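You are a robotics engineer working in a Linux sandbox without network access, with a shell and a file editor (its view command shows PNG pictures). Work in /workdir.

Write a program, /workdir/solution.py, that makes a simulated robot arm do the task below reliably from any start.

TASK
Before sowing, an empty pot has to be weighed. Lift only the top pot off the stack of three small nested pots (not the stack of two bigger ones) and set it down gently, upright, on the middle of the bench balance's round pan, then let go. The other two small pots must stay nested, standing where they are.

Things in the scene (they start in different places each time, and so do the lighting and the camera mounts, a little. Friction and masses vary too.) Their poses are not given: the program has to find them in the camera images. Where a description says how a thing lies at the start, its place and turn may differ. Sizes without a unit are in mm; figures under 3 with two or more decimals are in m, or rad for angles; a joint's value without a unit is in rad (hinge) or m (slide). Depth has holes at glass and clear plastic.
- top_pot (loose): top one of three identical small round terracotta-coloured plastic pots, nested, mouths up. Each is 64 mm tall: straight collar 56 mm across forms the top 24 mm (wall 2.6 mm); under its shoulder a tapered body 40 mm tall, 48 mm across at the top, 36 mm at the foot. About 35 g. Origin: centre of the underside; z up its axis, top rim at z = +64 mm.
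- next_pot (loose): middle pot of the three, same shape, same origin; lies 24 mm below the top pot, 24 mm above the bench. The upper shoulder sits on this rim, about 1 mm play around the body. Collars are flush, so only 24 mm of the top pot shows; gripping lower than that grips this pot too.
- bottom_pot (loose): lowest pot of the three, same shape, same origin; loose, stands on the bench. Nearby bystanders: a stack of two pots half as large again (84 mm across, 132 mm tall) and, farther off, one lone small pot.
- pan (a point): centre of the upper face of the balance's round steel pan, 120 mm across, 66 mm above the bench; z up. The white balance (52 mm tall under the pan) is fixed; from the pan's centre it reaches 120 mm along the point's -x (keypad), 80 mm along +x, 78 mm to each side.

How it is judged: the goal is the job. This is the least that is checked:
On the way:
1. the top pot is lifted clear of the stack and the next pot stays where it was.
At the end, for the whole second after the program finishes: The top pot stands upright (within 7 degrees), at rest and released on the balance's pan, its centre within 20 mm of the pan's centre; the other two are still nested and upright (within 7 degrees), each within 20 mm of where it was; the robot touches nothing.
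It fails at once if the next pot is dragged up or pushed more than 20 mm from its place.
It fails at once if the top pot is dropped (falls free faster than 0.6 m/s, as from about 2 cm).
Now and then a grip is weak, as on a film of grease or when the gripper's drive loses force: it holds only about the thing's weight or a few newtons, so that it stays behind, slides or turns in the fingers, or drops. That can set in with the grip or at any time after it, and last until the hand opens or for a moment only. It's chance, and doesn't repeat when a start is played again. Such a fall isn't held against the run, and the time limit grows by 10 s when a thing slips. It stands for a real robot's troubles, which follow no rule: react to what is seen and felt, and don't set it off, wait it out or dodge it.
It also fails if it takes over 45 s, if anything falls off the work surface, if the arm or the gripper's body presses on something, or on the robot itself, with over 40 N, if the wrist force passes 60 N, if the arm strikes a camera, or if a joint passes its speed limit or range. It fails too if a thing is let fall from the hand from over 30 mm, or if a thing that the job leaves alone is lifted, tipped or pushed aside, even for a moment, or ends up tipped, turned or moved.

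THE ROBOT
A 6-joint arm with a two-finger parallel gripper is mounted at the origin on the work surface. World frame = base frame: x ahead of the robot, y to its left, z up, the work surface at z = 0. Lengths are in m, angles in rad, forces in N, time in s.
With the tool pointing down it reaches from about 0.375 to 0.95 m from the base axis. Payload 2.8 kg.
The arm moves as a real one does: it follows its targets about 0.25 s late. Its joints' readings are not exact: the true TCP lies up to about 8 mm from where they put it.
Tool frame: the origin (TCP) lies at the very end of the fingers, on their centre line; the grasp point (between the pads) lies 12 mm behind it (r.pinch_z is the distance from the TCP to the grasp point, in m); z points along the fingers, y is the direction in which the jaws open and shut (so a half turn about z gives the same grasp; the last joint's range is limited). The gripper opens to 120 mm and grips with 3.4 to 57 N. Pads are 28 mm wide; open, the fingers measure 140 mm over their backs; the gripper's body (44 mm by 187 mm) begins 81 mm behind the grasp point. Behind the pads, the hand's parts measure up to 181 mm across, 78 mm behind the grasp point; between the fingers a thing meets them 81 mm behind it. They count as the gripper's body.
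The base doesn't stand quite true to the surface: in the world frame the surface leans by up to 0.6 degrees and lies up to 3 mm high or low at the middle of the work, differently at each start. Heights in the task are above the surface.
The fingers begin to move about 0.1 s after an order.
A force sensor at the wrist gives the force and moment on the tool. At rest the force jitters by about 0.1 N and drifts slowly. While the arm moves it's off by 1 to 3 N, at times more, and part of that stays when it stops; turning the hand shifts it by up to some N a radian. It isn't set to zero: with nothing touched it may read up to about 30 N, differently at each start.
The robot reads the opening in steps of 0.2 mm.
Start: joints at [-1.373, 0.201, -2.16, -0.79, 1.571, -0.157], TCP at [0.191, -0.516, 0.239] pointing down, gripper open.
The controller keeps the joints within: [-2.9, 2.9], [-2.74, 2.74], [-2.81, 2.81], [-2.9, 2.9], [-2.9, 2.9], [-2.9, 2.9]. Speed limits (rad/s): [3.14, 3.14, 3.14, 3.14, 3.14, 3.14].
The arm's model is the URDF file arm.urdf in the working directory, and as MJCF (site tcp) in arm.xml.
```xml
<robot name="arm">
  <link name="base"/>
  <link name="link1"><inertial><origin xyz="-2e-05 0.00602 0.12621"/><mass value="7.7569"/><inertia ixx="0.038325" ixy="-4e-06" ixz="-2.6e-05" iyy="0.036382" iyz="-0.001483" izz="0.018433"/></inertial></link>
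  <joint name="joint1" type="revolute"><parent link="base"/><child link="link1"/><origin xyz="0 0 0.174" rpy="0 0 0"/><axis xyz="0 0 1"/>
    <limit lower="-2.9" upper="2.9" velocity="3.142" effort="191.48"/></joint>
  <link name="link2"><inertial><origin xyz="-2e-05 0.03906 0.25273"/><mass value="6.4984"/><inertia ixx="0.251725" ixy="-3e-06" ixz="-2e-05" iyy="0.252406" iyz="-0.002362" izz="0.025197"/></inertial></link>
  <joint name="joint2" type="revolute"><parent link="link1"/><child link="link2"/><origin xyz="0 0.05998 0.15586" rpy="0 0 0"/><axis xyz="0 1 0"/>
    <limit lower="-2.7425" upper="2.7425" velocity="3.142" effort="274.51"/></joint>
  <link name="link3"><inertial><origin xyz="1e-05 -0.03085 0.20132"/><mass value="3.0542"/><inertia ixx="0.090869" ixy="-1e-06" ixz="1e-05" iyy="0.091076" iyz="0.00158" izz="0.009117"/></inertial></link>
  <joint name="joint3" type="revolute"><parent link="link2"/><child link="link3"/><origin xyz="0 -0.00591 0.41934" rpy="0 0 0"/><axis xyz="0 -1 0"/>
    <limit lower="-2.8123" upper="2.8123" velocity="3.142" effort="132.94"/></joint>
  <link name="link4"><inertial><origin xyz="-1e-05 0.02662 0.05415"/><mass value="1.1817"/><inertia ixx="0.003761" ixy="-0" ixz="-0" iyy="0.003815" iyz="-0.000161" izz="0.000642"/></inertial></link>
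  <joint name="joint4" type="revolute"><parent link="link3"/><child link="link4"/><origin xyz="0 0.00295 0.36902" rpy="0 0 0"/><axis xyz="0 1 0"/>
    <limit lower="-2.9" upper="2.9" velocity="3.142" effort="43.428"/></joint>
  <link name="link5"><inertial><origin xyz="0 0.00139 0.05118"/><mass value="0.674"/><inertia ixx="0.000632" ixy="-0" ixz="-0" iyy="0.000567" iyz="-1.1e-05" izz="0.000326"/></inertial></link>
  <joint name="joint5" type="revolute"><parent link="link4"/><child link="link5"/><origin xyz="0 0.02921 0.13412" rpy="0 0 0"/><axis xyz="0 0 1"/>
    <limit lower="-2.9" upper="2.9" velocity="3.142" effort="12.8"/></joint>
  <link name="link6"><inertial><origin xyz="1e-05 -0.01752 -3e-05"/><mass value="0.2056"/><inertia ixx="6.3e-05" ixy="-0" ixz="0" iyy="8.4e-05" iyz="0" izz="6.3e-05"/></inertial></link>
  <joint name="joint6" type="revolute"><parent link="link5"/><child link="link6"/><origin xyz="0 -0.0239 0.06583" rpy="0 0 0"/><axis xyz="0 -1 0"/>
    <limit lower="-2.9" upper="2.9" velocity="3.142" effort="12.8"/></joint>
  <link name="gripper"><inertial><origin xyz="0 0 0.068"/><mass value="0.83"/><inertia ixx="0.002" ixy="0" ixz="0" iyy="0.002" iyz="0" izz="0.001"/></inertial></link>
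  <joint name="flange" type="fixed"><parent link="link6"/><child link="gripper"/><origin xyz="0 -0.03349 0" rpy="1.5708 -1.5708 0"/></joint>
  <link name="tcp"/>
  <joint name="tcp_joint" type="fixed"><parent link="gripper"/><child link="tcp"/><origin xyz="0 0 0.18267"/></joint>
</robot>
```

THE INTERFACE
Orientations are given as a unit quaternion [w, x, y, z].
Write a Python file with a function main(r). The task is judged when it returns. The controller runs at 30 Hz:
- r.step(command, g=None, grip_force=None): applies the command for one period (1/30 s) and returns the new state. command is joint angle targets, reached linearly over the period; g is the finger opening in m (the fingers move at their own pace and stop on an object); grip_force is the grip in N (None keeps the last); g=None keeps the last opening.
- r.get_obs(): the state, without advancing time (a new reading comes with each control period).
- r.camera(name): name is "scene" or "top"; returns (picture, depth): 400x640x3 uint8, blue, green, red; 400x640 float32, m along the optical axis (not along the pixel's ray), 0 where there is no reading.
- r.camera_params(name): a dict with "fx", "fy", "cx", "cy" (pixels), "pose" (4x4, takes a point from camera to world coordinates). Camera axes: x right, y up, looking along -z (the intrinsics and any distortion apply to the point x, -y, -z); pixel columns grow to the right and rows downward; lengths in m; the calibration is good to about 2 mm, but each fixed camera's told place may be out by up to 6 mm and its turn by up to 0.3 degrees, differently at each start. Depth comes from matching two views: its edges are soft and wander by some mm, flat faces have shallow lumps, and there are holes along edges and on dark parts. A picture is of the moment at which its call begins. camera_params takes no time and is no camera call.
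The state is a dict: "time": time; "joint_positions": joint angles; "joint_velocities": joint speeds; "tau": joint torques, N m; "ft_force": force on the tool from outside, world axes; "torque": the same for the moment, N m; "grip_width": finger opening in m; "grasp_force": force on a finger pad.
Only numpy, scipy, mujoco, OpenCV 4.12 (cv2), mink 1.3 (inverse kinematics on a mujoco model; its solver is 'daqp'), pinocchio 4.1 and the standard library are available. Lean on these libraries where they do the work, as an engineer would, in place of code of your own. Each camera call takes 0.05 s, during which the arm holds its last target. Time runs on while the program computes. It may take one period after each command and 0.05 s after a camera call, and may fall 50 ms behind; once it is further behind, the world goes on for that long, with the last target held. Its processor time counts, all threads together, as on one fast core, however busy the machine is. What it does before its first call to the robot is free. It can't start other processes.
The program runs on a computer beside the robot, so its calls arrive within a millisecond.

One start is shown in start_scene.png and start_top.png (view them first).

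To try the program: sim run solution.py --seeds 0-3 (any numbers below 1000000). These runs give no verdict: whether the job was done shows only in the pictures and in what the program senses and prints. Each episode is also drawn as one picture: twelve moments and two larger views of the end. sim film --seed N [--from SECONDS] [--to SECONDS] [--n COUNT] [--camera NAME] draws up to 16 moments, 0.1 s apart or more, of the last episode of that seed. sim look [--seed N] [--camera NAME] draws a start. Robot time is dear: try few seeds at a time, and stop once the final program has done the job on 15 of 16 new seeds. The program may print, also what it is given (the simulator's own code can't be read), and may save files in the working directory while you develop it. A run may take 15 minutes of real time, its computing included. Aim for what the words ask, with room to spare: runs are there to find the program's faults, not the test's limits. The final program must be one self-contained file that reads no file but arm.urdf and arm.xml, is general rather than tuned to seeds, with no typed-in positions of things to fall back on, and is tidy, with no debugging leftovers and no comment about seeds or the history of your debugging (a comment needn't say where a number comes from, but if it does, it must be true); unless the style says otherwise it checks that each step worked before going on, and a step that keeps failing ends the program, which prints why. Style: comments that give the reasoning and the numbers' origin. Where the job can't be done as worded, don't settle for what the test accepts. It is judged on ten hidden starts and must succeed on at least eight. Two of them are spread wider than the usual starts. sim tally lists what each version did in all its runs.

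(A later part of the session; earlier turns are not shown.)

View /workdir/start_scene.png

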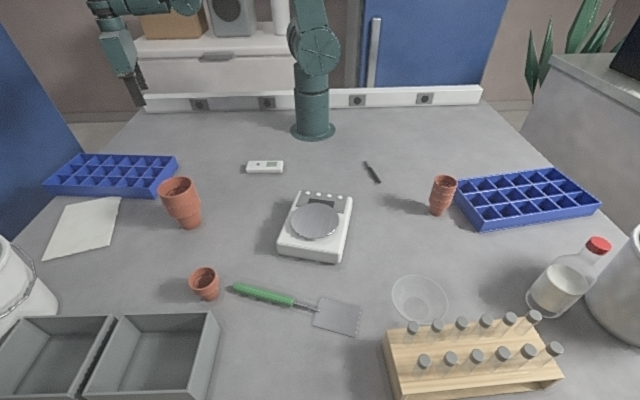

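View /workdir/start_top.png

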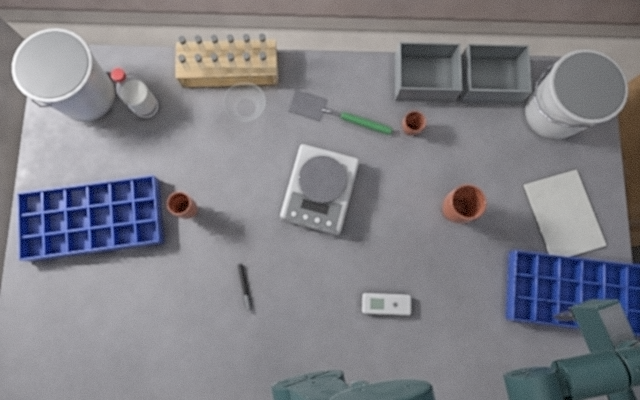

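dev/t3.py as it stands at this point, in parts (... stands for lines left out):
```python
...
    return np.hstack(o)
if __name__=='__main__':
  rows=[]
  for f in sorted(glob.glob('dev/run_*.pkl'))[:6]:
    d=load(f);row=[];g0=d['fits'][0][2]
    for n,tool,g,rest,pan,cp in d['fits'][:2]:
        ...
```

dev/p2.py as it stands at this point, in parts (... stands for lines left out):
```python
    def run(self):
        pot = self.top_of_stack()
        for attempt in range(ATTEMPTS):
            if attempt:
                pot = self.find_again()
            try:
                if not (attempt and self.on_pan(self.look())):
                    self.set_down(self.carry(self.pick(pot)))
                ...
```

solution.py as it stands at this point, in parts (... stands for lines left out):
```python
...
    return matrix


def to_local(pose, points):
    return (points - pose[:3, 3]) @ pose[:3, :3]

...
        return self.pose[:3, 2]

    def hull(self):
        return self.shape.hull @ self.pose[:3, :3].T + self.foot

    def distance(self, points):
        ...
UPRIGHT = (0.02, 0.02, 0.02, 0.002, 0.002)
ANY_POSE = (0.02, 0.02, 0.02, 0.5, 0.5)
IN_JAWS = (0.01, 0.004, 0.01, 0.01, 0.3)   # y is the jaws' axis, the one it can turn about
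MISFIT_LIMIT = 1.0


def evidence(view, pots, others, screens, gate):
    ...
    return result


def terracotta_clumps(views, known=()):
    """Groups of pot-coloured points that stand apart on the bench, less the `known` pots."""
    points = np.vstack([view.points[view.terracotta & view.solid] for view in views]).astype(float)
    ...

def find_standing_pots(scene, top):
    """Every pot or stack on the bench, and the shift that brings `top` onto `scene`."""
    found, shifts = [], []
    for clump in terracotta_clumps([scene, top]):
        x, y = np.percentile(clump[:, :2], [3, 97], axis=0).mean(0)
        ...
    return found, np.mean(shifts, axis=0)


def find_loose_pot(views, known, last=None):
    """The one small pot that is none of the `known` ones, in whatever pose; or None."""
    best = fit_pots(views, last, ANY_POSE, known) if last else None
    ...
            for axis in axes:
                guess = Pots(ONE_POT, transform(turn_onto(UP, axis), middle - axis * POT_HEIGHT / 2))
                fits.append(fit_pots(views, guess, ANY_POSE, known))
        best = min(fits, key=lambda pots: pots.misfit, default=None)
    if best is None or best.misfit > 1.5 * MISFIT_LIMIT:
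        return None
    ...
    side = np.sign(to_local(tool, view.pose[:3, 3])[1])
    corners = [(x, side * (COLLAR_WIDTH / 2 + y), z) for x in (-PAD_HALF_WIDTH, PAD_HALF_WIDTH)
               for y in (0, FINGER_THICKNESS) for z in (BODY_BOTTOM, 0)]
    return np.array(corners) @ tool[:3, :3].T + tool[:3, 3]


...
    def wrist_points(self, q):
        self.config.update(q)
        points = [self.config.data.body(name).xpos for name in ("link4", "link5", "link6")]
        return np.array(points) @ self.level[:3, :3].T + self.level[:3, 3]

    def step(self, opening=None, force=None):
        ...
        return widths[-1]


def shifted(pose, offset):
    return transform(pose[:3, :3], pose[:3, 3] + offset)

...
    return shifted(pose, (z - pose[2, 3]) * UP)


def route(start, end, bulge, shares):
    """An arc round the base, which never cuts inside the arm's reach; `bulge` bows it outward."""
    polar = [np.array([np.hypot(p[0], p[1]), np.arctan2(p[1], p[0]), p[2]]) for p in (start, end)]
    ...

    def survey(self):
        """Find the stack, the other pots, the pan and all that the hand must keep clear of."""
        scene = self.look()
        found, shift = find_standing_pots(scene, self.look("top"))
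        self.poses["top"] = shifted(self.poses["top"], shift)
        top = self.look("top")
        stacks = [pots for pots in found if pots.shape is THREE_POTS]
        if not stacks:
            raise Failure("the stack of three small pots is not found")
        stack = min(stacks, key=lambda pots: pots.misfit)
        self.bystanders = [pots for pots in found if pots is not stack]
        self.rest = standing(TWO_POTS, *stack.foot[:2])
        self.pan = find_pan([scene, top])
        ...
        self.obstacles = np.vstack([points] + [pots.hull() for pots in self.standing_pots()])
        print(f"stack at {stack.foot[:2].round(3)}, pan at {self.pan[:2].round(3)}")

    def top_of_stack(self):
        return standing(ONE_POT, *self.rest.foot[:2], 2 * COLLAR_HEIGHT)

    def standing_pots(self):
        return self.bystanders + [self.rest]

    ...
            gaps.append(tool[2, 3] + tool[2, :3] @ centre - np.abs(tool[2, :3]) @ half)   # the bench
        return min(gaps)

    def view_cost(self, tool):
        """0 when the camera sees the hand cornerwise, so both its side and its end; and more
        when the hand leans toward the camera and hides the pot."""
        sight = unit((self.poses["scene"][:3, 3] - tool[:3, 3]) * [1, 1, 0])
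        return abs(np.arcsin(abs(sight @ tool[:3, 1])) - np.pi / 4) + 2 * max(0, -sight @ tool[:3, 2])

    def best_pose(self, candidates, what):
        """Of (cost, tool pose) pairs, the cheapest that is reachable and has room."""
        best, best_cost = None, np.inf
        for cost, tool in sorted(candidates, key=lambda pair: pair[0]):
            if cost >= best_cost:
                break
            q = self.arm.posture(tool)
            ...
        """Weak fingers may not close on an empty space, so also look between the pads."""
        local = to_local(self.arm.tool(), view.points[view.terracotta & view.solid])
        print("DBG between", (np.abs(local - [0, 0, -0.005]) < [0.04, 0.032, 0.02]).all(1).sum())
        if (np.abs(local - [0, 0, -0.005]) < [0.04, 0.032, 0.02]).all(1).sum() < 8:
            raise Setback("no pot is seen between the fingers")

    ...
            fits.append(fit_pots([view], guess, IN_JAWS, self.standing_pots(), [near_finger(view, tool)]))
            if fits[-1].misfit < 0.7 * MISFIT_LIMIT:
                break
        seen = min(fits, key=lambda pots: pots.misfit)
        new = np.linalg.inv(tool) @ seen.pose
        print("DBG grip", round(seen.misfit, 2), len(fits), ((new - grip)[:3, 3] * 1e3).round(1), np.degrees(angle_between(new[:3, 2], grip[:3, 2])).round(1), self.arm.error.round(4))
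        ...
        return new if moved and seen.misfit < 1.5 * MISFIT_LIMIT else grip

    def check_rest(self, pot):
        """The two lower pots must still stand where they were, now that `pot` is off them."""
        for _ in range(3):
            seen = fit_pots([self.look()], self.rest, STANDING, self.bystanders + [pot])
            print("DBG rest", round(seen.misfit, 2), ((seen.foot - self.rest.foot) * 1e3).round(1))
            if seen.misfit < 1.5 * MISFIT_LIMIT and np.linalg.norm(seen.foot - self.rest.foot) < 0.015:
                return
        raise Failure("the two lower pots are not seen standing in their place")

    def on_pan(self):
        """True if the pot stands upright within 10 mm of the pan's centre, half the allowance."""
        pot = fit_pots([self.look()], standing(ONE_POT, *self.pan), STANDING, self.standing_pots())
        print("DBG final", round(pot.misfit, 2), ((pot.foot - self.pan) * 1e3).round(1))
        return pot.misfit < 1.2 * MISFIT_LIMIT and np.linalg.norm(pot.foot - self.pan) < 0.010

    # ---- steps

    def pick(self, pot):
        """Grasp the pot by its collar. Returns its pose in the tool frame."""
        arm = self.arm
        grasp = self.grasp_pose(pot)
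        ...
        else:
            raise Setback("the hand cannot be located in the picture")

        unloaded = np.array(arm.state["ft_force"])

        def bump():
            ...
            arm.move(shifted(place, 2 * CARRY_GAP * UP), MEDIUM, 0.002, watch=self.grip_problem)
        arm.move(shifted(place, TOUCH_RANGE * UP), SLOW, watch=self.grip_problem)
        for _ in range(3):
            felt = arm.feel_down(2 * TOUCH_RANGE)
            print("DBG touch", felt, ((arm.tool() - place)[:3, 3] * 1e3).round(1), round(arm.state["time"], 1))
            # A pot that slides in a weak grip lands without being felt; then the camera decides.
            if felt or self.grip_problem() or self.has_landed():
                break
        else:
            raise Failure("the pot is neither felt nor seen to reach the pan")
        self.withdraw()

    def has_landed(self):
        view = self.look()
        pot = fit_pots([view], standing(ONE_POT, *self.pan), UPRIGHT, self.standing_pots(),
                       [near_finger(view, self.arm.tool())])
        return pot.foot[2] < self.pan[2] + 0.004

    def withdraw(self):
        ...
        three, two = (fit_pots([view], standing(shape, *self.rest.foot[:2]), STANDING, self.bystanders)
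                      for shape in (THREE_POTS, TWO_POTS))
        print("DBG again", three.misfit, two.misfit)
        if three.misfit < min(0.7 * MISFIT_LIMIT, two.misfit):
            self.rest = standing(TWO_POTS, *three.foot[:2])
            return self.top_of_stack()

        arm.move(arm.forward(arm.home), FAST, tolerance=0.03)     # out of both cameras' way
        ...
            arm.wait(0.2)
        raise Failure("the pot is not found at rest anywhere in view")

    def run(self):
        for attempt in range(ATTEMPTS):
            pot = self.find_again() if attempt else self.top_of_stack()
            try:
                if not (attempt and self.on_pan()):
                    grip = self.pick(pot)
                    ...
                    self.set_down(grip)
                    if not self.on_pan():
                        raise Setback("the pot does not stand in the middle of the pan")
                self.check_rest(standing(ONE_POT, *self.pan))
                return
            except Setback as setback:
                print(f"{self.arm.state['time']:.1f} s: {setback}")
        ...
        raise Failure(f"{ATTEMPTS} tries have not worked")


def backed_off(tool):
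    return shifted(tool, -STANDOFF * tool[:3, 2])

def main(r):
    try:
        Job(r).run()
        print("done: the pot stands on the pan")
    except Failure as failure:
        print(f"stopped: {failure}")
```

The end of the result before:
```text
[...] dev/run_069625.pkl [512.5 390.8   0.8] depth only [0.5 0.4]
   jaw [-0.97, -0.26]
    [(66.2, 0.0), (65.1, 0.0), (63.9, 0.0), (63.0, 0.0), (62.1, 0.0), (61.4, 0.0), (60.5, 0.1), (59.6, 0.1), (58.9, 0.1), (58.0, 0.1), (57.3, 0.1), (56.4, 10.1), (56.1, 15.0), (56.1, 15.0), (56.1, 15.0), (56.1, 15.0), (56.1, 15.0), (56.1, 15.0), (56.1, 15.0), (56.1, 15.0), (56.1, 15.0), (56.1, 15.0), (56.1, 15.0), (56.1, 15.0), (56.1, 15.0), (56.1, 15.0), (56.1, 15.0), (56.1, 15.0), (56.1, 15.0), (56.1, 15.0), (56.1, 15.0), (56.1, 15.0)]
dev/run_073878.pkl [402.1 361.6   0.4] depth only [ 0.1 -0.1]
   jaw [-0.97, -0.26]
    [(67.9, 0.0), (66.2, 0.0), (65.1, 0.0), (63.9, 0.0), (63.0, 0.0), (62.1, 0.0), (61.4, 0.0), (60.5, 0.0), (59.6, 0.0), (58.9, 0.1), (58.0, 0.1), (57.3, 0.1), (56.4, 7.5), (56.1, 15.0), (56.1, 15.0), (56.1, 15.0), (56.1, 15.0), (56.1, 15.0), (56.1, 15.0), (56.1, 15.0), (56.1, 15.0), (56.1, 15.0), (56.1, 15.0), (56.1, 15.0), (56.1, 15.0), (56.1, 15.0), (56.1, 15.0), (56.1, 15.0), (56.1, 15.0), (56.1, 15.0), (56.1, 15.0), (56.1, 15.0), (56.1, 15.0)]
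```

```bash
cd /workdir; cat > dev/t10.py <<'E'
__name__='x'
exec(open('dev/t3.py').read())
m=mujoco.MjModel.from_xml_path('arm.xml'); cfg=mink.Configuration(m)
for f in sorted(glob.glob('dev/run_*.pkl')):
    d=load(f);n,tool,g,rest,pan,cp=d['fits'][0];p=d['P']['scene'];L=cp@np.linalg.inv(p['pose'])
    for k in (11,14):
        v=View(d['S'][k:k+3],p,cp);o=d['shots'][k][1];cfg.update(o['joint_positions']);T=L@cfg.get_transform_frame_to_world('tcp','site').as_matrix()
        e,n=hand_error(v,T);T=shifted(T,e);side=np.sign(to_local(T,cp[:3,3])[1]);Q=to_local(T,v.points[v.solid])*1e3
        out=[]
        for yy in (side*52,-side*42):
          for z0,z1 in((-70,-40),(-40,-7)):
            k=(abs(Q[:,0])<8)&(abs(Q[:,1]-yy)<7)&(Q[:,2]>z0)&(Q[:,2]<z1);out.append((int(k.sum()),round(float(side*(np.median(Q[k,1])-yy)),1) if k.any() else 0))
        print(f,d['shots'][11][0],round(o['time'],1),e*1e3,out)
E
python3 dev/t10.py
```

```text
dev/run_054811.pkl scene 3.1 [-2.1  0.4 -5.9] [(32, -1.3), (45, -2.2), (39, -3.5), (24, -3.1)]
dev/run_054811.pkl scene 4.0 [-2.   0.2 -5.8] [(35, -1.0), (43, -1.6), (37, -3.0), (30, -2.9)]
dev/run_064881.pkl scene 4.0 [ -4.1   4.2 -13. ] [(40, -0.9), (34, -1.7), (55, -3.4), (42, -1.8)]
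dev/run_064881.pkl scene 5.0 [ -3.9   4.1 -12.2] [(45, -0.7), (44, -1.6), (57, -2.5), (43, -1.7)]
dev/run_069625.pkl scene 4.1 [-3.5  6.5 -6.2] [(42, 1.4), (46, -0.0), (51, -3.4), (34, -1.6)]
dev/run_069625.pkl scene 4.9 [-3.   6.2 -5.6] [(40, 0.9), (52, -0.4), (48, -3.6), (36, -1.1)]
dev/run_073878.pkl scene 4.0 [-7.6  2.  -5. ] [(41, 0.3), (30, 0.0), (43, -2.6), (40, -0.3)]
dev/run_073878.pkl scene 5.0 [-7.4  1.9 -4.5] [(42, 0.8), (33, 0.2), (42, -2.6), (35, 0.2)]
```

```bash
cd /workdir; cp solution.py dev/with_dbg.py; python3 - <<'E'
import re
s=open('solution.py').read()
s=re.sub(r'.*"DBG.*\n','',s)
def rep(a,b):
    global s
    assert s.count(a)==1,(a,s.count(a)); s=s.replace(a,b)
def between(a,b,new):
    global s
    i=s.index(a);j=s.index(b,i);s=s[:i]+new+s[j:]
rep("min(0.7 * MISFIT_LIMIT, two.misfit)","min(MISFIT_LIMIT, two.misfit)")
between("    found, shifts = [], []","def find_loose_pot",'''    from_top = []
    for clump in terracotta_clumps([scene, top]):
        x, y = np.percentile(clump[:, :2], [3, 97], axis=0).mean(0)
        pots = best_fit(fit_pots([top], standing(shape, x, y), STANDING)
                        for shape in (ONE_POT, THREE_POTS, BIG_POTS))
        if pots.misfit < 2 * MISFIT_LIMIT:
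            from_top.append(pots)
    pairs = [(pots, fit_pots([scene], standing(pots.shape, *pots.foot[:2]), STANDING,
                             [other for other in from_top if other is not pots]))
             for pots in from_top]
    shifts = [front.foot - above.foot for above, front in pairs if front.misfit < MISFIT_LIMIT]
    if not shifts:
        raise Failure("the two cameras do not agree on any pot")
    shift = np.mean(shifts, axis=0) * [1, 1, 0]
    # What the scene camera sees badly is taken from the top camera.
    return [front if front.misfit < MISFIT_LIMIT
            else Pots(above.shape, shifted(above.pose, shift), above.misfit)
            for above, front in pairs], shift


''')
rep('''def terracotta_clumps(''','''def best_fit(fits):
    return min(fits, key=lambda pots: pots.misfit, default=None)


def terracotta_clumps(''')
rep("best = min(fits, key=lambda pots: pots.misfit, default=None)","best = best_fit(fits)")
rep("seen = min(fits, key=lambda pots: pots.misfit)","seen = best_fit(fits)")
rep('''        stacks = [pots for pots in found if pots.shape is THREE_POTS]
        if not stacks:''','''        stack = best_fit(pots for pots in found if pots.shape is THREE_POTS)
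        if stack is None:''')
rep("        stack = min(stacks, key=lambda pots: pots.misfit)\n","")
rep("        scene = self.look()\n","        scene = self.scene = self.look()\n")
# helpers together
h=s[s.index("def shifted("):s.index("def route(")];s=s.replace(h,"")
b=s[s.index("def backed_off("):s.index("def main(")];s=s.replace(b,"")
rep("def to_local(",h+b+'''def to_world(pose, points):
    return points @ pose[:3, :3].T + pose[:3, 3]


def to_local(''')
rep("self.shape.hull @ self.pose[:3, :3].T + self.foot","to_world(self.pose, self.shape.hull)")
rep("np.array(corners) @ tool[:3, :3].T + tool[:3, 3]","to_world(tool, np.array(corners))")
rep("np.array(points) @ self.level[:3, :3].T + self.level[:3, 3]","to_world(self.level, np.array(points))")
between("    def view_cost(","    def best_pose",'''    def view_cost(self, tool):
        """0 when the camera sees the hand cornerwise, so both its side and its end. More when
        the hand leans toward the camera and hides the pot, or sticks out of the picture."""
        sight = unit((self.poses["scene"][:3, 3] - tool[:3, 3]) * [1, 1, 0])
        askew = abs(np.arcsin(abs(sight @ tool[:3, 1])) - np.pi / 4)
        ends = np.array([[0, -BODY_HALF_Y, BODY_TOP], [0, BODY_HALF_Y, BODY_TOP]])
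        pixels = self.scene.project(to_world(backed_off(tool), ends))
        outside = (np.abs(pixels - self.scene.centre) - self.scene.centre).max()
        return askew + 2 * max(0, -sight @ tool[:3, 2]) + max(0, outside + 15) / 60

''')
between("    def pick(self, pot):",'        unloaded = ','''    def hover(self, grasp, exact):
        """Wait short of `grasp` and measure the hand there until the measurement repeats.
        If `exact`, it must cover all three axes."""
        arm = self.arm
        spot = wanted = backed_off(grasp)
        high = at_height(wanted, max(wanted[2, 3], TRAVEL_HEIGHT))
        arm.move(high, FAST, tolerance=0.02)
        for _ in range(5):
            arm.move(spot, MEDIUM, tolerance=0.002)
            before = arm.error.copy()
            if not self.locate_hand(self.look()) and exact:
                # The error changes little over a short way: look again nearer the picture's middle.
                spot = shifted(at_height(spot, high[2, 3]), [0, -0.06 * np.sign(wanted[1, 3]), 0])
            elif np.linalg.norm(arm.error - before) < 0.002:
                break
        else:
            raise Setback("the hand cannot be located in the picture")
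        if spot is not wanted:
            arm.move(high, MEDIUM, tolerance=0.005)
            arm.move(wanted, MEDIUM, tolerance=0.002)

    def pick(self, pot):
        """Grasp the pot by its collar. Returns its pose in the tool frame."""
        arm = self.arm
        grasp = self.grasp_pose(pot)
        arm.step(OPENING, GRIP_FORCE)
        # A slanted hand shows fewer faces, but then the error is known from the first grasp.
        self.hover(grasp, exact=grasp[2, 2] < -0.99)
''')
rep('''        if (np.abs(local - [0, 0, -0.005]) < [0.04, 0.032, 0.02]).all(1).sum() < 8:''','''        between = (np.abs(local - [0, 0, -0.005]) < [0.04, 0.032, 0.02]).all(1)
        if between.sum() < 20:           # a held pot shows some 200 to 400 points there''')
between("    def on_pan(self):","    # ---- steps",'''    def on_pan(self):
        """True if the pot stands upright within 10 mm of the pan's centre, half the allowance."""
        pot = fit_pots([self.look()], standing(ONE_POT, *self.pan), STANDING, self.standing_pots())
        offset = np.linalg.norm((pot.foot - self.pan)[:2])
        if pot.misfit > 1.2 * MISFIT_LIMIT:
            return False
        print(f"the pot stands {offset * 1000:.0f} mm from the pan's centre")
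        return offset < 0.010

''')
rep('''            if seen.misfit < 1.5 * MISFIT_LIMIT and np.linalg.norm(seen.foot - self.rest.foot) < 0.015:
                return
''','''            moved = np.linalg.norm((seen.foot - self.rest.foot)[:2])
            if seen.misfit < 1.5 * MISFIT_LIMIT and moved < 0.015:
                return moved
''')
rep("now that `pot` is off them.","with `pot` off them.\n        Returns how far they have moved.")
rep('''                self.check_rest(standing(ONE_POT, *self.pan))
''','''                moved = self.check_rest(standing(ONE_POT, *self.pan))
                print(f"done; the two lower pots stand {moved * 1000:.0f} mm from where they were")
''')
rep('''        print("done: the pot stands on the pan")\n''','')
rep('''            self.rest = standing(TWO_POTS, *three.foot[:2])
            return self.top_of_stack()''','''            return standing(ONE_POT, *three.foot[:2], 2 * COLLAR_HEIGHT)''')
between("    def top_of_stack","    def standing_pots","")
rep('''            pot = self.find_again() if attempt else self.top_of_stack()
''','''            if attempt:
                pot = self.find_again()
''')
rep('''    def run(self):
''','''    def run(self):
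        pot = standing(ONE_POT, *self.rest.foot[:2], 2 * COLLAR_HEIGHT)
''')
rep('''            felt = arm.feel_down(2 * TOUCH_RANGE)
''','')
rep("if felt or self.grip_problem()","if arm.feel_down(2 * TOUCH_RANGE) or self.grip_problem()")
rep("MISFIT_LIMIT = 1.0\n","MISFIT_LIMIT = 1.0                         # true fits give 0.3 to 0.8, a wrong stack 2 or more\n")
rep('''    def has_landed(self):
''','''    def has_landed(self):
        """True if the pot's foot is seen at the pan's height, within the fit's scatter."""
''')
rep("return pot.foot[2] < self.pan[2] + 0.004","return pot.misfit < 2 * MISFIT_LIMIT and pot.foot[2] < self.pan[2] + 0.005")
open('solution.py','w').write(s)
E
cat solution.py; awk 'length>105' solution.py | wc -l
```

```text
"""Lift the top pot off the stack of three small pots and stand it on the balance's pan.

The cameras' told poses and the arm's readings can disagree by about 15 mm, too much for a
24 mm collar. So the pots, the pan and the hand itself are all measured in the scene camera,
where these errors cancel. Positions are in the "bench frame": that camera's world, levelled
so that the bench is z = 0. Lengths are in m, angles in rad, forces in N.
"""
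from dataclasses import dataclass

import cv2
import mink
import mujoco
import numpy as np
from scipy.interpolate import CubicSpline
from scipy.optimize import least_squares
from scipy.spatial import cKDTree
from scipy.spatial.distance import cdist
from scipy.spatial.transform import Rotation

UP = np.array([0.0, 0.0, 1.0])
RATE = 30

# Sizes from the task's description.
POT_HEIGHT, COLLAR_HEIGHT, COLLAR_WIDTH = 0.064, 0.024, 0.056
PAN_HEIGHT, PAN_RADIUS, BALANCE_HEIGHT = 0.066, 0.060, 0.052
BODY_HALF_X, BODY_HALF_Y = 0.022, 0.0935
BODY_BOTTOM = -0.093                      # tool z: 81 mm behind the grasp point, itself at -12 mm
PAD_HALF_WIDTH, FINGER_THICKNESS = 0.014, 0.010
# The body's wrist-side face is at the flange: the URDF's figure, which touching the pan confirms.
BODY_TOP = -0.1827
WRIST_RADIUS = 0.06       # a generous guess from the pictures

GRASP_DEPTH = 0.016       # fingertips below the rim: two thirds of the collar, 8 mm off the next pot
OPENING = 0.084           # 14 mm spare on each side of the collar
GRIP_FORCE = 15.0         # some 40 times the pot's weight, yet light for the gripper
STANDOFF = 0.050          # the tips wait 34 mm above the rim: twice the unmeasured error
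TRAVEL_HEIGHT = 0.19      # fingertips well above the big stack's 132 mm
CARRY_GAP = 0.022         # under the carried pot: more than it can slide and still be held
TOUCH_RANGE = 0.007       # the pan is felt for from this far above to this far below its seen height
TOUCH_FORCE = 1.2         # well over the sensor's noise when creeping
BUMP_FORCE = 7.0          # over twice the sensor's usual error in motion
FAST, CARRY, MEDIUM, SLOW, CREEP_SPEED = 0.9, 0.45, 0.2, 0.1, 0.007      # m/s
LIFT = 0.055              # m/s; faster, the joints' unequal lag pulls the pot sideways in the stack
CLOSING_SPEED = 0.025     # m/s
JOINT_SPEED = 1.7         # rad/s, a little over half the limit
ATTEMPTS = 4


class Failure(Exception):
    """The job cannot go on."""


class Setback(Exception):
    """A step did not work; look again and have another try."""


def unit(v):
    return v / np.linalg.norm(v)


def angle_between(a, b):
    return np.arccos(np.clip(unit(a) @ unit(b), -1, 1))


def turn_onto(a, b):
    """The smallest rotation that takes direction a to direction b."""
    return Rotation.align_vectors([b], [a])[0].as_matrix()


def transform(rotation, position):
    matrix = np.eye(4)
    matrix[:3, :3], matrix[:3, 3] = rotation, position
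    return matrix


def shifted(pose, offset):
    return transform(pose[:3, :3], pose[:3, 3] + offset)


def at_height(pose, z):
    return shifted(pose, (z - pose[2, 3]) * UP)


def backed_off(tool):
    return shifted(tool, -STANDOFF * tool[:3, 2])


def to_world(pose, points):
    return points @ pose[:3, :3].T + pose[:3, 3]


def to_local(pose, points):
    return (points - pose[:3, 3]) @ pose[:3, :3]


# ---------------------------------------------------------------- seeing

class View:
    """One look through a camera, with every pixel's point in the bench frame."""

    def __init__(self, shots, params, pose):
        self.pose = pose
        self.focal = np.array([params["fx"], params["fy"]])
        self.centre = np.array([params["cx"], params["cy"]])
        depths = np.array([depth for _, depth in shots])
        depth = depths.sum(0) / np.maximum((depths > 0).sum(0), 1).astype(np.float32)
        rows, cols = np.indices(depth.shape, dtype=np.float32)
        rays = np.dstack([(cols - params["cx"]) / params["fx"],
                          (params["cy"] - rows) / params["fy"], -np.ones_like(depth)])
        self.points = cv2.transform((rays * depth[..., None]).astype(np.float32), pose[:3])
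        # Soft depth edges leave points floating between a thing and its background. They show
        # as a step of over 25 mm within 3 pixels, and so do the borders of holes.
        step = cv2.morphologyEx(depth, cv2.MORPH_GRADIENT, np.ones((3, 3), np.uint8))
        self.solid = (depth > 0) & (step < 0.025)

        picture = np.mean([picture for picture, _ in shots], axis=0, dtype=np.float32)
        grey = np.median(picture[::8, ::8][np.abs(self.points[::8, ::8, 2]) < 0.02], axis=0)
        blue, green, red = cv2.split(picture * (grey.mean() / grey))       # white balance on the bench
        # In the pictures the pots have red 15 (in shade) to 70 levels over green. Wood is
        # reddish too but yellower: its green-to-blue gap is the larger one.
        self.redness = np.maximum(red - green, 0)
        self.terracotta = (self.redness > 14) & (red - green > green - blue)

    def mask_pan(self, pan):
        """The steel pan mirrors a pot above it, so its own face must not count as pot-coloured."""
        face = np.abs(self.points[..., 2] - pan[2]) < 0.004
        face[face] = np.linalg.norm(self.points[face] - pan, axis=1) < PAN_RADIUS
        self.redness[face] = 0
        self.terracotta[face] = False

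    def project(self, points):
        local = to_local(self.pose, points)
        return self.centre + self.focal * local[..., :2] * [1, -1] / -local[..., 2:]


def levelling(view):
    """The transform that puts the bench, as this view sees it, at z = 0."""
    points = view.points[::4, ::4][view.solid[::4, ::4]].astype(float)
    reach = np.hypot(points[:, 0], points[:, 1])
    points = points[(points[:, 0] > 0.2) & (reach > 0.3) & (reach < 0.85)]
    design = np.c_[points[:, :2], np.ones(len(points))]
    plane = np.zeros(3)
    for gate in (0.025, 0.010, 0.005, 0.003, 0.003):     # closes in past the things on it
        near = np.abs(points[:, 2] - design @ plane) < gate
        if near.sum() < 500:
            raise Failure("the bench is not seen")
        plane = np.linalg.lstsq(design[near], points[near, 2], rcond=None)[0]
    rotation = turn_onto([-plane[0], -plane[1], 1], UP)
    return transform(rotation, -rotation @ [0, 0, plane[2]])


class Shape:
    """The outline (radius, height) of nested pots, from the sizes in the task."""

    def __init__(self, count, scale=1.0):
        top = 64 + 24 * (count - 1)
        outside = [(0, 0), (18, 0), (24, 40), (28, 40), (28, top)]
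        inside = [(25.4, top), (25.4, top - 22), (21.5, top - 22), (15.5, top - 61), (0, top - 61)]
        self.outline = np.array(outside + inside) * scale / 1000
        self.height = top * scale / 1000
        turn = np.linspace(0, 2 * np.pi, 32, endpoint=False)
        self.hull = np.vstack([np.c_[r * np.cos(turn), r * np.sin(turn), np.full(32, z)]
                               for r, z in self.outline[[1, 3, 4]]])


ONE_POT, TWO_POTS, THREE_POTS, BIG_POTS = Shape(1), Shape(2), Shape(3), Shape(2, 1.5)


@dataclass
class Pots:
    """A pot or a stack: its origin and z axis are the task's (foot centre, toward the mouth)."""
    shape: Shape
    pose: np.ndarray
    misfit: float = 0.0

    @property
    def foot(self):
        return self.pose[:3, 3]

    @property
    def axis(self):
        return self.pose[:3, 2]

    def hull(self):
        return to_world(self.pose, self.shape.hull)

    def distance(self, points):
        """From each point to the nearest wall."""
        local = to_local(self.pose, points)
        flat = np.c_[np.hypot(local[:, 0], local[:, 1]), local[:, 2]]
        edges = np.diff(self.shape.outline, axis=0)
        offsets = flat[:, None] - self.shape.outline[:-1]
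        along = np.clip((offsets * edges).sum(2) / (edges ** 2).sum(1), 0, 1)
        return np.sqrt(((offsets - along[..., None] * edges) ** 2).sum(2).min(1))


def standing(shape, x, y, z=0.0):
    return Pots(shape, transform(np.eye(3), [x, y, z]))


# A silhouette is described by how far it extends in each of these directions of the picture.
COMPASS = np.array([[np.cos(a), np.sin(a)] for a in np.arange(24) * np.pi / 12]).T
# How far a fit may be expected to move its guess: x, y, z, then turns about the pot's x and y.
STANDING = (0.02, 0.02, 0.001, 0.002, 0.002)
UPRIGHT = (0.02, 0.02, 0.02, 0.002, 0.002)
ANY_POSE = (0.02, 0.02, 0.02, 0.5, 0.5)
IN_JAWS = (0.01, 0.004, 0.01, 0.01, 0.3)   # y is the jaws' axis, the one it can turn about
MISFIT_LIMIT = 1.0                         # true fits give 0.3 to 0.8, a wrong stack 2 or more


def evidence(view, pots, others, screens, gate):
    """The depth points within `gate` of `pots`, and the extents of their colour silhouette
    (NaN where the outline runs into other pots or behind one of the convex `screens`)."""
    rows, cols = np.nonzero(view.terracotta & view.solid)
    points = view.points[rows, cols].astype(float)
    distance = pots.distance(points)
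    foreign = np.zeros(len(points), bool)
    for other in others:
        foreign |= other.distance(points) < np.minimum(distance, 0.008)
    own = (distance < gate) & ~foreign
    if own.sum() < 40:
        return None
    # Colour edges are truer than depth edges. Grow the patch over the pixels that have no
    # sound depth, and take its border from the colour, at a quarter of a pixel.
    patch = np.zeros(view.solid.shape, np.uint8)
    patch[rows[own], cols[own]] = 1
    patch = cv2.dilate(patch, cv2.getStructuringElement(cv2.MORPH_ELLIPSE, (9, 9)))
    patch[rows[foreign], cols[foreign]] = 0
    left, top, width, height = cv2.boundingRect(patch)
    redness = (view.redness * patch)[top:top + height, left:left + width]
    # The edge lies at half the redness just inside it, whether that side is lit or shaded. The
    # floor shuts out faintly pink backgrounds, and small islands are not the pot either.
    floor = max(8.0, 0.3 * np.percentile(view.redness[rows[own], cols[own]], 75))
    excess = redness - np.maximum(0.5 * cv2.dilate(redness, np.ones((5, 5), np.uint8)), floor)
    fine = (cv2.resize(excess, None, fx=4, fy=4) > 0).astype(np.uint8)
    blobs = cv2.findContours(fine, cv2.RETR_EXTERNAL, cv2.CHAIN_APPROX_SIMPLE)[0]
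    largest = max(map(cv2.contourArea, blobs))
    border = np.vstack([blob[:, 0] for blob in blobs if cv2.contourArea(blob) >= largest / 4])
    extents = (((border + 0.5) / 4 - 0.5 + [left, top]) @ COMPASS).max(0)

    outline = view.project(pots.hull())
    extremes = outline[(outline @ COMPASS).argmax(0)]
    for corners in [other.hull() for other in others] + list(screens):
        polygon = cv2.convexHull(view.project(corners).astype(np.float32))
        # Colour bleeds over about 2 pixels, and the guess may be one more off.
        extents[[cv2.pointPolygonTest(polygon, tuple(p), True) > -3 for p in extremes]] = np.nan
    return points[own][::1 + own.sum() // 150], extents


def fit_pots(views, guess, freedom, others=(), screens=()):
    """Fit a pose to silhouettes and depth. `misfit` is the mean error in units of 2 mm."""
    middle = transform(np.eye(3), [0, 0, guess.shape.height / 2])

    def posed(x):
        change = transform(Rotation.from_rotvec([x[3], x[4], 0]).as_matrix(), x[:3])
        return Pots(guess.shape, guess.pose @ middle @ change @ np.linalg.inv(middle))

    def errors(x, seen):
        pots = posed(x)
        hull = pots.hull()
        parts = []
        for view, (points, extents) in seen:
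            pixel = np.linalg.norm(pots.foot - view.pose[:3, 3]) / view.focal[0]
            excess = (view.project(hull) @ COMPASS).max(0) - extents
            parts.append((excess[~np.isnan(excess)] * pixel / 0.002, 1.0))
            # Neighbouring depth points err together, so all of them count as about 25.
            parts.append((pots.distance(points) / 0.002, np.sqrt(25 / len(points))))
        return parts

    def residuals(scaled, seen):
        # A Cauchy loss, so that a few wrong pixels do not pull the fit.
        return np.concatenate([weight * np.sign(e) * np.sqrt(np.log1p(e ** 2))
                               for e, weight in errors(scaled * freedom, seen)] + [scaled])

    scaled = np.zeros(5)
    for gate in (0.020, 0.010):
        pots = posed(scaled * freedom)
        found = [(view, evidence(view, pots, others, screens, gate)) for view in views]
        seen = [item for item in found if item[1] is not None]
        if not seen:
            return Pots(guess.shape, guess.pose, np.inf)
        scaled = least_squares(residuals, scaled, args=(seen,), ftol=1e-3, max_nfev=15).x
    result = posed(scaled * freedom)
    result.misfit = np.mean([np.abs(e).mean() for e, _ in errors(scaled * freedom, seen) if len(e)])
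    return result


def best_fit(fits):
    return min(fits, key=lambda pots: pots.misfit, default=None)


def terracotta_clumps(views, known=()):
    """Groups of pot-coloured points that stand apart on the bench, less the `known` pots."""
    points = np.vstack([view.points[view.terracotta & view.solid] for view in views]).astype(float)
    reach = np.hypot(points[:, 0], points[:, 1])
    # No pot stands higher than the big stack, or a small one on the pan or in that stack.
    points = points[(reach > 0.2) & (reach < 1.0) & (points[:, 0] > 0)
                    & (points[:, 2] > 0.005) & (points[:, 2] < 0.17)]
    for pots in known:
        points = points[pots.distance(points) > 0.008]
    cells = ((points[:, :2] + 1.0) / 0.005).astype(int)
    grid = np.zeros((400, 400), np.uint8)
    grid[cells[:, 0], cells[:, 1]] = 1
    count, labels = cv2.connectedComponents(cv2.dilate(grid, np.ones((2, 2), np.uint8)))
    labels = labels[cells[:, 0], cells[:, 1]]
    return [points[labels == i] for i in range(1, count) if (labels == i).sum() > 80]


def find_standing_pots(scene, top):
    """Every pot or stack on the bench, and the shift that brings `top` onto `scene`."""
    from_top = []
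    for clump in terracotta_clumps([scene, top]):
        x, y = np.percentile(clump[:, :2], [3, 97], axis=0).mean(0)
        pots = best_fit(fit_pots([top], standing(shape, x, y), STANDING)
                        for shape in (ONE_POT, THREE_POTS, BIG_POTS))
        if pots.misfit < 2 * MISFIT_LIMIT:
            from_top.append(pots)
    pairs = [(pots, fit_pots([scene], standing(pots.shape, *pots.foot[:2]), STANDING,
                             [other for other in from_top if other is not pots]))
             for pots in from_top]
    shifts = [front.foot - above.foot for above, front in pairs if front.misfit < MISFIT_LIMIT]
    if not shifts:
        raise Failure("the two cameras do not agree on any pot")
    shift = np.mean(shifts, axis=0) * [1, 1, 0]
    # What the scene camera sees badly is taken from the top camera.
    return [front if front.misfit < MISFIT_LIMIT
            else Pots(above.shape, shifted(above.pose, shift), above.misfit)
            for above, front in pairs], shift


def find_loose_pot(views, known, last=None):
< truncated lines 332-601 >
...l - centre) - half, 0), axis=1).min())
            gaps.append(tool[2, 3] + tool[2, :3] @ centre - np.abs(tool[2, :3]) @ half)   # the bench
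        return min(gaps)

    def view_cost(self, tool):
        """0 when the camera sees the hand cornerwise, so both its side and its end. More when
        the hand leans toward the camera and hides the pot, or sticks out of the picture."""
        sight = unit((self.poses["scene"][:3, 3] - tool[:3, 3]) * [1, 1, 0])
        askew = abs(np.arcsin(abs(sight @ tool[:3, 1])) - np.pi / 4)
        ends = np.array([[0, -BODY_HALF_Y, BODY_TOP], [0, BODY_HALF_Y, BODY_TOP]])
        pixels = self.scene.project(to_world(backed_off(tool), ends))
        outside = (np.abs(pixels - self.scene.centre) - self.scene.centre).max()
        return askew + 2 * max(0, -sight @ tool[:3, 2]) + max(0, outside + 15) / 60

    def best_pose(self, candidates, what):
        """Of (cost, tool pose) pairs, the cheapest that is reachable and has room."""
        best, best_cost = None, np.inf
        for cost, tool in sorted(candidates, key=lambda pair: pair[0]):
            if cost >= best_cost:
                break
            q = self.arm.posture(tool)
            if q is None:
                continue
            gap = self.clearance(tool, q)
            # Under 4 mm is within the measuring error; up to 15 mm more room is worth having.
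            cost += 60 * max(0, 0.015 - gap)
            if gap > 0.004 and cost < best_cost and self.arm.posture(backed_off(tool)) is not None:
                best, best_cost = tool, cost
        if best is None:
            raise Failure(f"there is no room or reach to {what}")
        return best

    def grasp_pose(self, pot):
        """Jaws across the collar. A standing pot is taken along its axis; a fallen one at a
        slant from the mouth's side, so that the hand can stand it up by leaning the other way."""
        collar = pot.foot + (POT_HEIGHT - COLLAR_HEIGHT / 2) * pot.axis
        level = np.cross(UP, pot.axis) if pot.axis[2] < 0.999 else np.array([0.0, 1.0, 0.0])
        candidates = []
        for roll in np.radians(np.arange(0, 360, 15)):
            jaws = Rotation.from_rotvec(roll * pot.axis).apply(unit(level))
            for slant in np.radians([0, 35, 45, 55, 65, 75, -35, -45, -55, -65, -75]):
                fingers = Rotation.from_rotvec(slant * jaws).apply(-pot.axis)
                lean = angle_between(fingers, -UP)
                if lean > np.radians(42):
                    continue
                # Across the pot, the pads' middle (12 mm from the tips) goes onto its axis.
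                past = GRASP_DEPTH - COLLAR_HEIGHT / 2 + 0.008 * abs(np.sin(slant))
                tool = transform(np.c_[np.cross(jaws, fingers), jaws, fingers], collar + past * fingers)
                cost = 2 * abs(slant) + lean + 2 * abs(jaws[2]) + self.view_cost(tool)
                candidates.append((cost + self.turn_cost(tool), tool))
        return self.best_pose(candidates, "grasp the pot as it lies")

    def turn_cost(self, tool):
        return 0.15 * angle_between(tool[:3, 1], self.arm.tool()[:3, 1])

    def placing_pose(self, grip):
        """The tool pose that stands the pot, held at `grip` in the tool frame, on the pan."""
        now = self.arm.tool()[:3, :3]
        upright = turn_onto(now @ grip[:3, 2], UP) @ now
        candidates = []
        for yaw in np.radians(np.arange(0, 360, 15)):
            rotation = Rotation.from_rotvec(yaw * UP).as_matrix() @ upright
            tool = transform(rotation, self.pan - rotation @ grip[:3, 3])
            candidates.append((self.view_cost(tool) + 2 * self.turn_cost(tool), tool))
        return self.best_pose(candidates, "stand the pot on the pan")

    def carrying_route(self, start, end):
        """The bulge and foot height of a way that passes round tall things, not over them."""
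        options = []
        for bulge in (0, -0.04, 0.04, -0.08, 0.08, -0.12, 0.12, -0.16, 0.16):
            places = route(start, end, bulge, np.linspace(0, 1, 25))
            reach = np.hypot(places[:, 0], places[:, 1])
            if bulge and not (0.39 < reach.min() and reach.max() < 0.75):
                continue
            # The fingers' backs are 38 mm from the pot's axis; the rest allows for the arm's lag.
            gap = cKDTree(places[:, :2]).query(self.obstacles[:, :2], distance_upper_bound=0.07)[0]
            height = self.obstacles[np.isfinite(gap), 2].max(initial=TWO_POTS.height) + CARRY_GAP
            options.append((height + 0.1 * abs(bulge), bulge, height))
        return min(options)[1:]

    # ---- checks

    def locate_hand(self, view):
        """Update the hand's error from a picture. True if it was measured along all three axes."""
        error, axes = hand_error(view, self.arm.tool())
        self.arm.error += error
        return axes == 3

    def grip_problem(self):
        # Only the collar is within the pads' reach, so fingers that close further have lost it.
        if self.arm.state["grip_width"] < COLLAR_WIDTH - 0.006:
            return "the pot has slipped out of the fingers"
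        return None

    def check_in_hand(self, view):
        """Weak fingers may not close on an empty space, so also look between the pads."""
        local = to_local(self.arm.tool(), view.points[view.terracotta & view.solid])
        between = (np.abs(local - [0, 0, -0.005]) < [0.04, 0.032, 0.02]).all(1)
        if between.sum() < 20:           # a held pot shows some 200 to 400 points there
            raise Setback("no pot is seen between the fingers")

    def see_grip(self, view, grip):
        """The pot's pose in the tool frame: `grip`, unless the picture shows that it has moved."""
        self.check_in_hand(view)
        tool = self.arm.tool()
        pads = transform(np.eye(3), [0, 0, -GRASP_DEPTH / 2])
        fits = []
        for turn in (0.0, -0.5, 0.5, -1.0, 1.0):         # about the jaws' axis, through the pads
            swing = transform(Rotation.from_rotvec([0, turn, 0]).as_matrix(), np.zeros(3))
            guess = Pots(ONE_POT, tool @ pads @ swing @ np.linalg.inv(pads) @ grip)
            fits.append(fit_pots([view], guess, IN_JAWS, self.standing_pots(), [near_finger(view, tool)]))
            if fits[-1].misfit < 0.7 * MISFIT_LIMIT:
                break
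        seen = best_fit(fits)
        new = np.linalg.inv(tool) @ seen.pose
        # With a finger in the way the fit scatters by up to 5 mm and 4 degrees; more is a slip.
        moved = (np.linalg.norm((new - grip)[:3, 3]) > 0.006
                 or angle_between(new[:3, 2], grip[:3, 2]) > np.radians(6))
        return new if moved and seen.misfit < 1.5 * MISFIT_LIMIT else grip

    def check_rest(self, pot):
        """The two lower pots must still stand where they were, with `pot` off them.
        Returns how far they have moved."""
        for _ in range(3):
            seen = fit_pots([self.look()], self.rest, STANDING, self.bystanders + [pot])
            moved = np.linalg.norm((seen.foot - self.rest.foot)[:2])
            if seen.misfit < 1.5 * MISFIT_LIMIT and moved < 0.015:
                return moved
        raise Failure("the two lower pots are not seen standing in their place")

    def on_pan(self):
        """True if the pot stands upright within 10 mm of the pan's centre, half the allowance."""
        pot = fit_pots([self.look()], standing(ONE_POT, *self.pan), STANDING, self.standing_pots())
        offset = np.linalg.norm((pot.foot - self.pan)[:2])
        if pot.misfit > 1.2 * MISFIT_LIMIT:
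            return False
        print(f"the pot stands {offset * 1000:.0f} mm from the pan's centre")
        return offset < 0.010

    # ---- steps

    def hover(self, grasp, exact):
        """Wait short of `grasp` and measure the hand there until the measurement repeats.
        If `exact`, it must cover all three axes."""
        arm = self.arm
        spot = wanted = backed_off(grasp)
        high = at_height(wanted, max(wanted[2, 3], TRAVEL_HEIGHT))
        arm.move(high, FAST, tolerance=0.02)
        for _ in range(5):
            arm.move(spot, MEDIUM, tolerance=0.002)
            before = arm.error.copy()
            if not self.locate_hand(self.look()) and exact:
                # The error changes little over a short way: look again nearer the picture's middle.
                spot = shifted(at_height(spot, high[2, 3]), [0, -0.06 * np.sign(wanted[1, 3]), 0])
            elif np.linalg.norm(arm.error - before) < 0.002:
                break
        else:
            raise Setback("the hand cannot be located in the picture")
        if spot is not wanted:
            arm.move(high, MEDIUM, tolerance=0.005)
            arm.move(wanted, MEDIUM, tolerance=0.002)

    def pick(self, pot):
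        """Grasp the pot by its collar. Returns its pose in the tool frame."""
        arm = self.arm
        grasp = self.grasp_pose(pot)
        arm.step(OPENING, GRIP_FORCE)
        # A slanted hand shows fewer faces, but then the error is known from the first grasp.
        self.hover(grasp, exact=grasp[2, 2] < -0.99)
        unloaded = np.array(arm.state["ft_force"])

        def bump():
            hit = np.linalg.norm(arm.state["ft_force"] - unloaded) > BUMP_FORCE
            return "the fingers met something on the way in" if hit else None

        arm.move(grasp, SLOW, tolerance=0.0007, watch=bump)
        # Close slowly, so that the finger that touches first does not kick the stack.
        for opening in np.arange(COLLAR_WIDTH + 0.012, COLLAR_WIDTH - 0.002, -CLOSING_SPEED / RATE):
            arm.step(opening)
        width = arm.set_fingers(0.0, GRIP_FORCE)
        if abs(width - COLLAR_WIDTH) > 0.004:
            raise Setback(f"the fingers shut to {width * 1000:.0f} mm, not on the collar")
        if arm.state["grasp_force"] < GRIP_FORCE / 2:
            raise Setback(f"the grip is only {arm.state['grasp_force']:.1f} N")
        # Name the pot's own y after the jaws' axis, as the fit in the jaws expects.
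        grip = np.linalg.inv(arm.tool()) @ pot.pose
        axis = unit(grip[:3, 2] * [1, 0, 1])
        return transform(np.c_[np.cross([0, 1, 0], axis), [0, 1, 0], axis], grip[:3, 3] * [1, 0, 1])

    def carry(self, grip):
        """Lift the pot clear, check it and the stack, and bring it over the pan."""
        arm = self.arm
        start = arm.tool()
        bulge, height = self.carrying_route(start[:3, 3], self.pan)
        # However the hand turns, no part of the pot hangs lower than this under the TCP.
        hang = np.linalg.norm(Pots(ONE_POT, grip).hull(), axis=1).max()
        height = max(height + hang, start[2, 3] + CARRY_GAP)
        from_stack = np.linalg.norm((start[:3, 3] - self.rest.foot)[:2]) < COLLAR_WIDTH / 2
        arm.move(at_height(start, height), LIFT if from_stack else MEDIUM, 0.003, watch=self.grip_problem)
        if from_stack:
            self.check_in_hand(self.look(frames=2))
            self.check_rest(Pots(ONE_POT, arm.tool() @ grip))
        arm.move(at_height(self.placing_pose(grip), height), CARRY, 0.002, bulge, self.grip_problem)

    def set_down(self, grip):
        """See how the pot hangs, stand it on the pan by touch, and let go."""
        arm = self.arm
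        for _ in range(3):
            view = self.look()
            self.locate_hand(view)
            planned, grip = grip, self.see_grip(view, grip)
            place = self.placing_pose(grip)
            if grip is planned:
                break
            print(f"{arm.state['time']:.1f} s: the pot has shifted in the fingers; adjusting")
            arm.move(shifted(place, 2 * CARRY_GAP * UP), MEDIUM, 0.002, watch=self.grip_problem)
        arm.move(shifted(place, TOUCH_RANGE * UP), SLOW, watch=self.grip_problem)
        for _ in range(3):
            # A pot that slides in a weak grip lands without being felt; then the camera decides.
            if arm.feel_down(2 * TOUCH_RANGE) or self.grip_problem() or self.has_landed():
                break
        else:
            raise Failure("the pot is neither felt nor seen to reach the pan")
        self.withdraw()

    def has_landed(self):
        """True if the pot's foot is seen at the pan's height, within the fit's scatter."""
        view = self.look()
        pot = fit_pots([view], standing(ONE_POT, *self.pan), UPRIGHT, self.standing_pots(),
                       [near_finger(view, self.arm.tool())])
        return pot.misfit < 2 * MISFIT_LIMIT and pot.foot[2] < self.pan[2] + 0.005

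    def withdraw(self):
        """Let go and rise. Fingers that have shut on nothing may be inside the pot's mouth,
        so they stay shut until they are clear."""
        arm = self.arm
        if arm.set_fingers(None) > COLLAR_WIDTH / 2:
            arm.set_fingers(OPENING)
        tool = arm.forward(arm.command)
        arm.move(at_height(tool, max(tool[2, 3], TRAVEL_HEIGHT)), MEDIUM, tolerance=0.01)
        arm.step(OPENING)

    def find_again(self):
        """After a setback: free the hand and find out where the pot is now."""
        arm = self.arm
        self.withdraw()
        view = self.look()
        three, two = (fit_pots([view], standing(shape, *self.rest.foot[:2]), STANDING, self.bystanders)
                      for shape in (THREE_POTS, TWO_POTS))
        if three.misfit < min(MISFIT_LIMIT, two.misfit):
            return standing(ONE_POT, *three.foot[:2], 2 * COLLAR_HEIGHT)

        arm.move(arm.forward(arm.home), FAST, tolerance=0.03)     # out of both cameras' way
        pot = None
        for _ in range(6):                                        # a fallen pot may roll a while
            views = [self.look(frames=2), self.look("top", frames=2)]
            last, pot = pot, find_loose_pot(views, self.standing_pots(), pot)
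            if last and pot and np.linalg.norm(pot.hull().mean(0) - last.hull().mean(0)) < 0.002:
                return pot
            arm.wait(0.2)
        raise Failure("the pot is not found at rest anywhere in view")

    def run(self):
        pot = standing(ONE_POT, *self.rest.foot[:2], 2 * COLLAR_HEIGHT)
        for attempt in range(ATTEMPTS):
            if attempt:
                pot = self.find_again()
            try:
                if not (attempt and self.on_pan()):
                    grip = self.pick(pot)
                    self.carry(grip)
                    self.set_down(grip)
                    if not self.on_pan():
                        raise Setback("the pot does not stand in the middle of the pan")
                moved = self.check_rest(standing(ONE_POT, *self.pan))
                print(f"done; the two lower pots stand {moved * 1000:.0f} mm from where they were")
                return
            except Setback as setback:
                print(f"{self.arm.state['time']:.1f} s: {setback}")
        self.withdraw()
        raise Failure(f"{ATTEMPTS} tries have not worked")


def main(r):
    try:
        Job(r).run()
    except Failure as failure:
        print(f"stopped: {failure}")
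3
```

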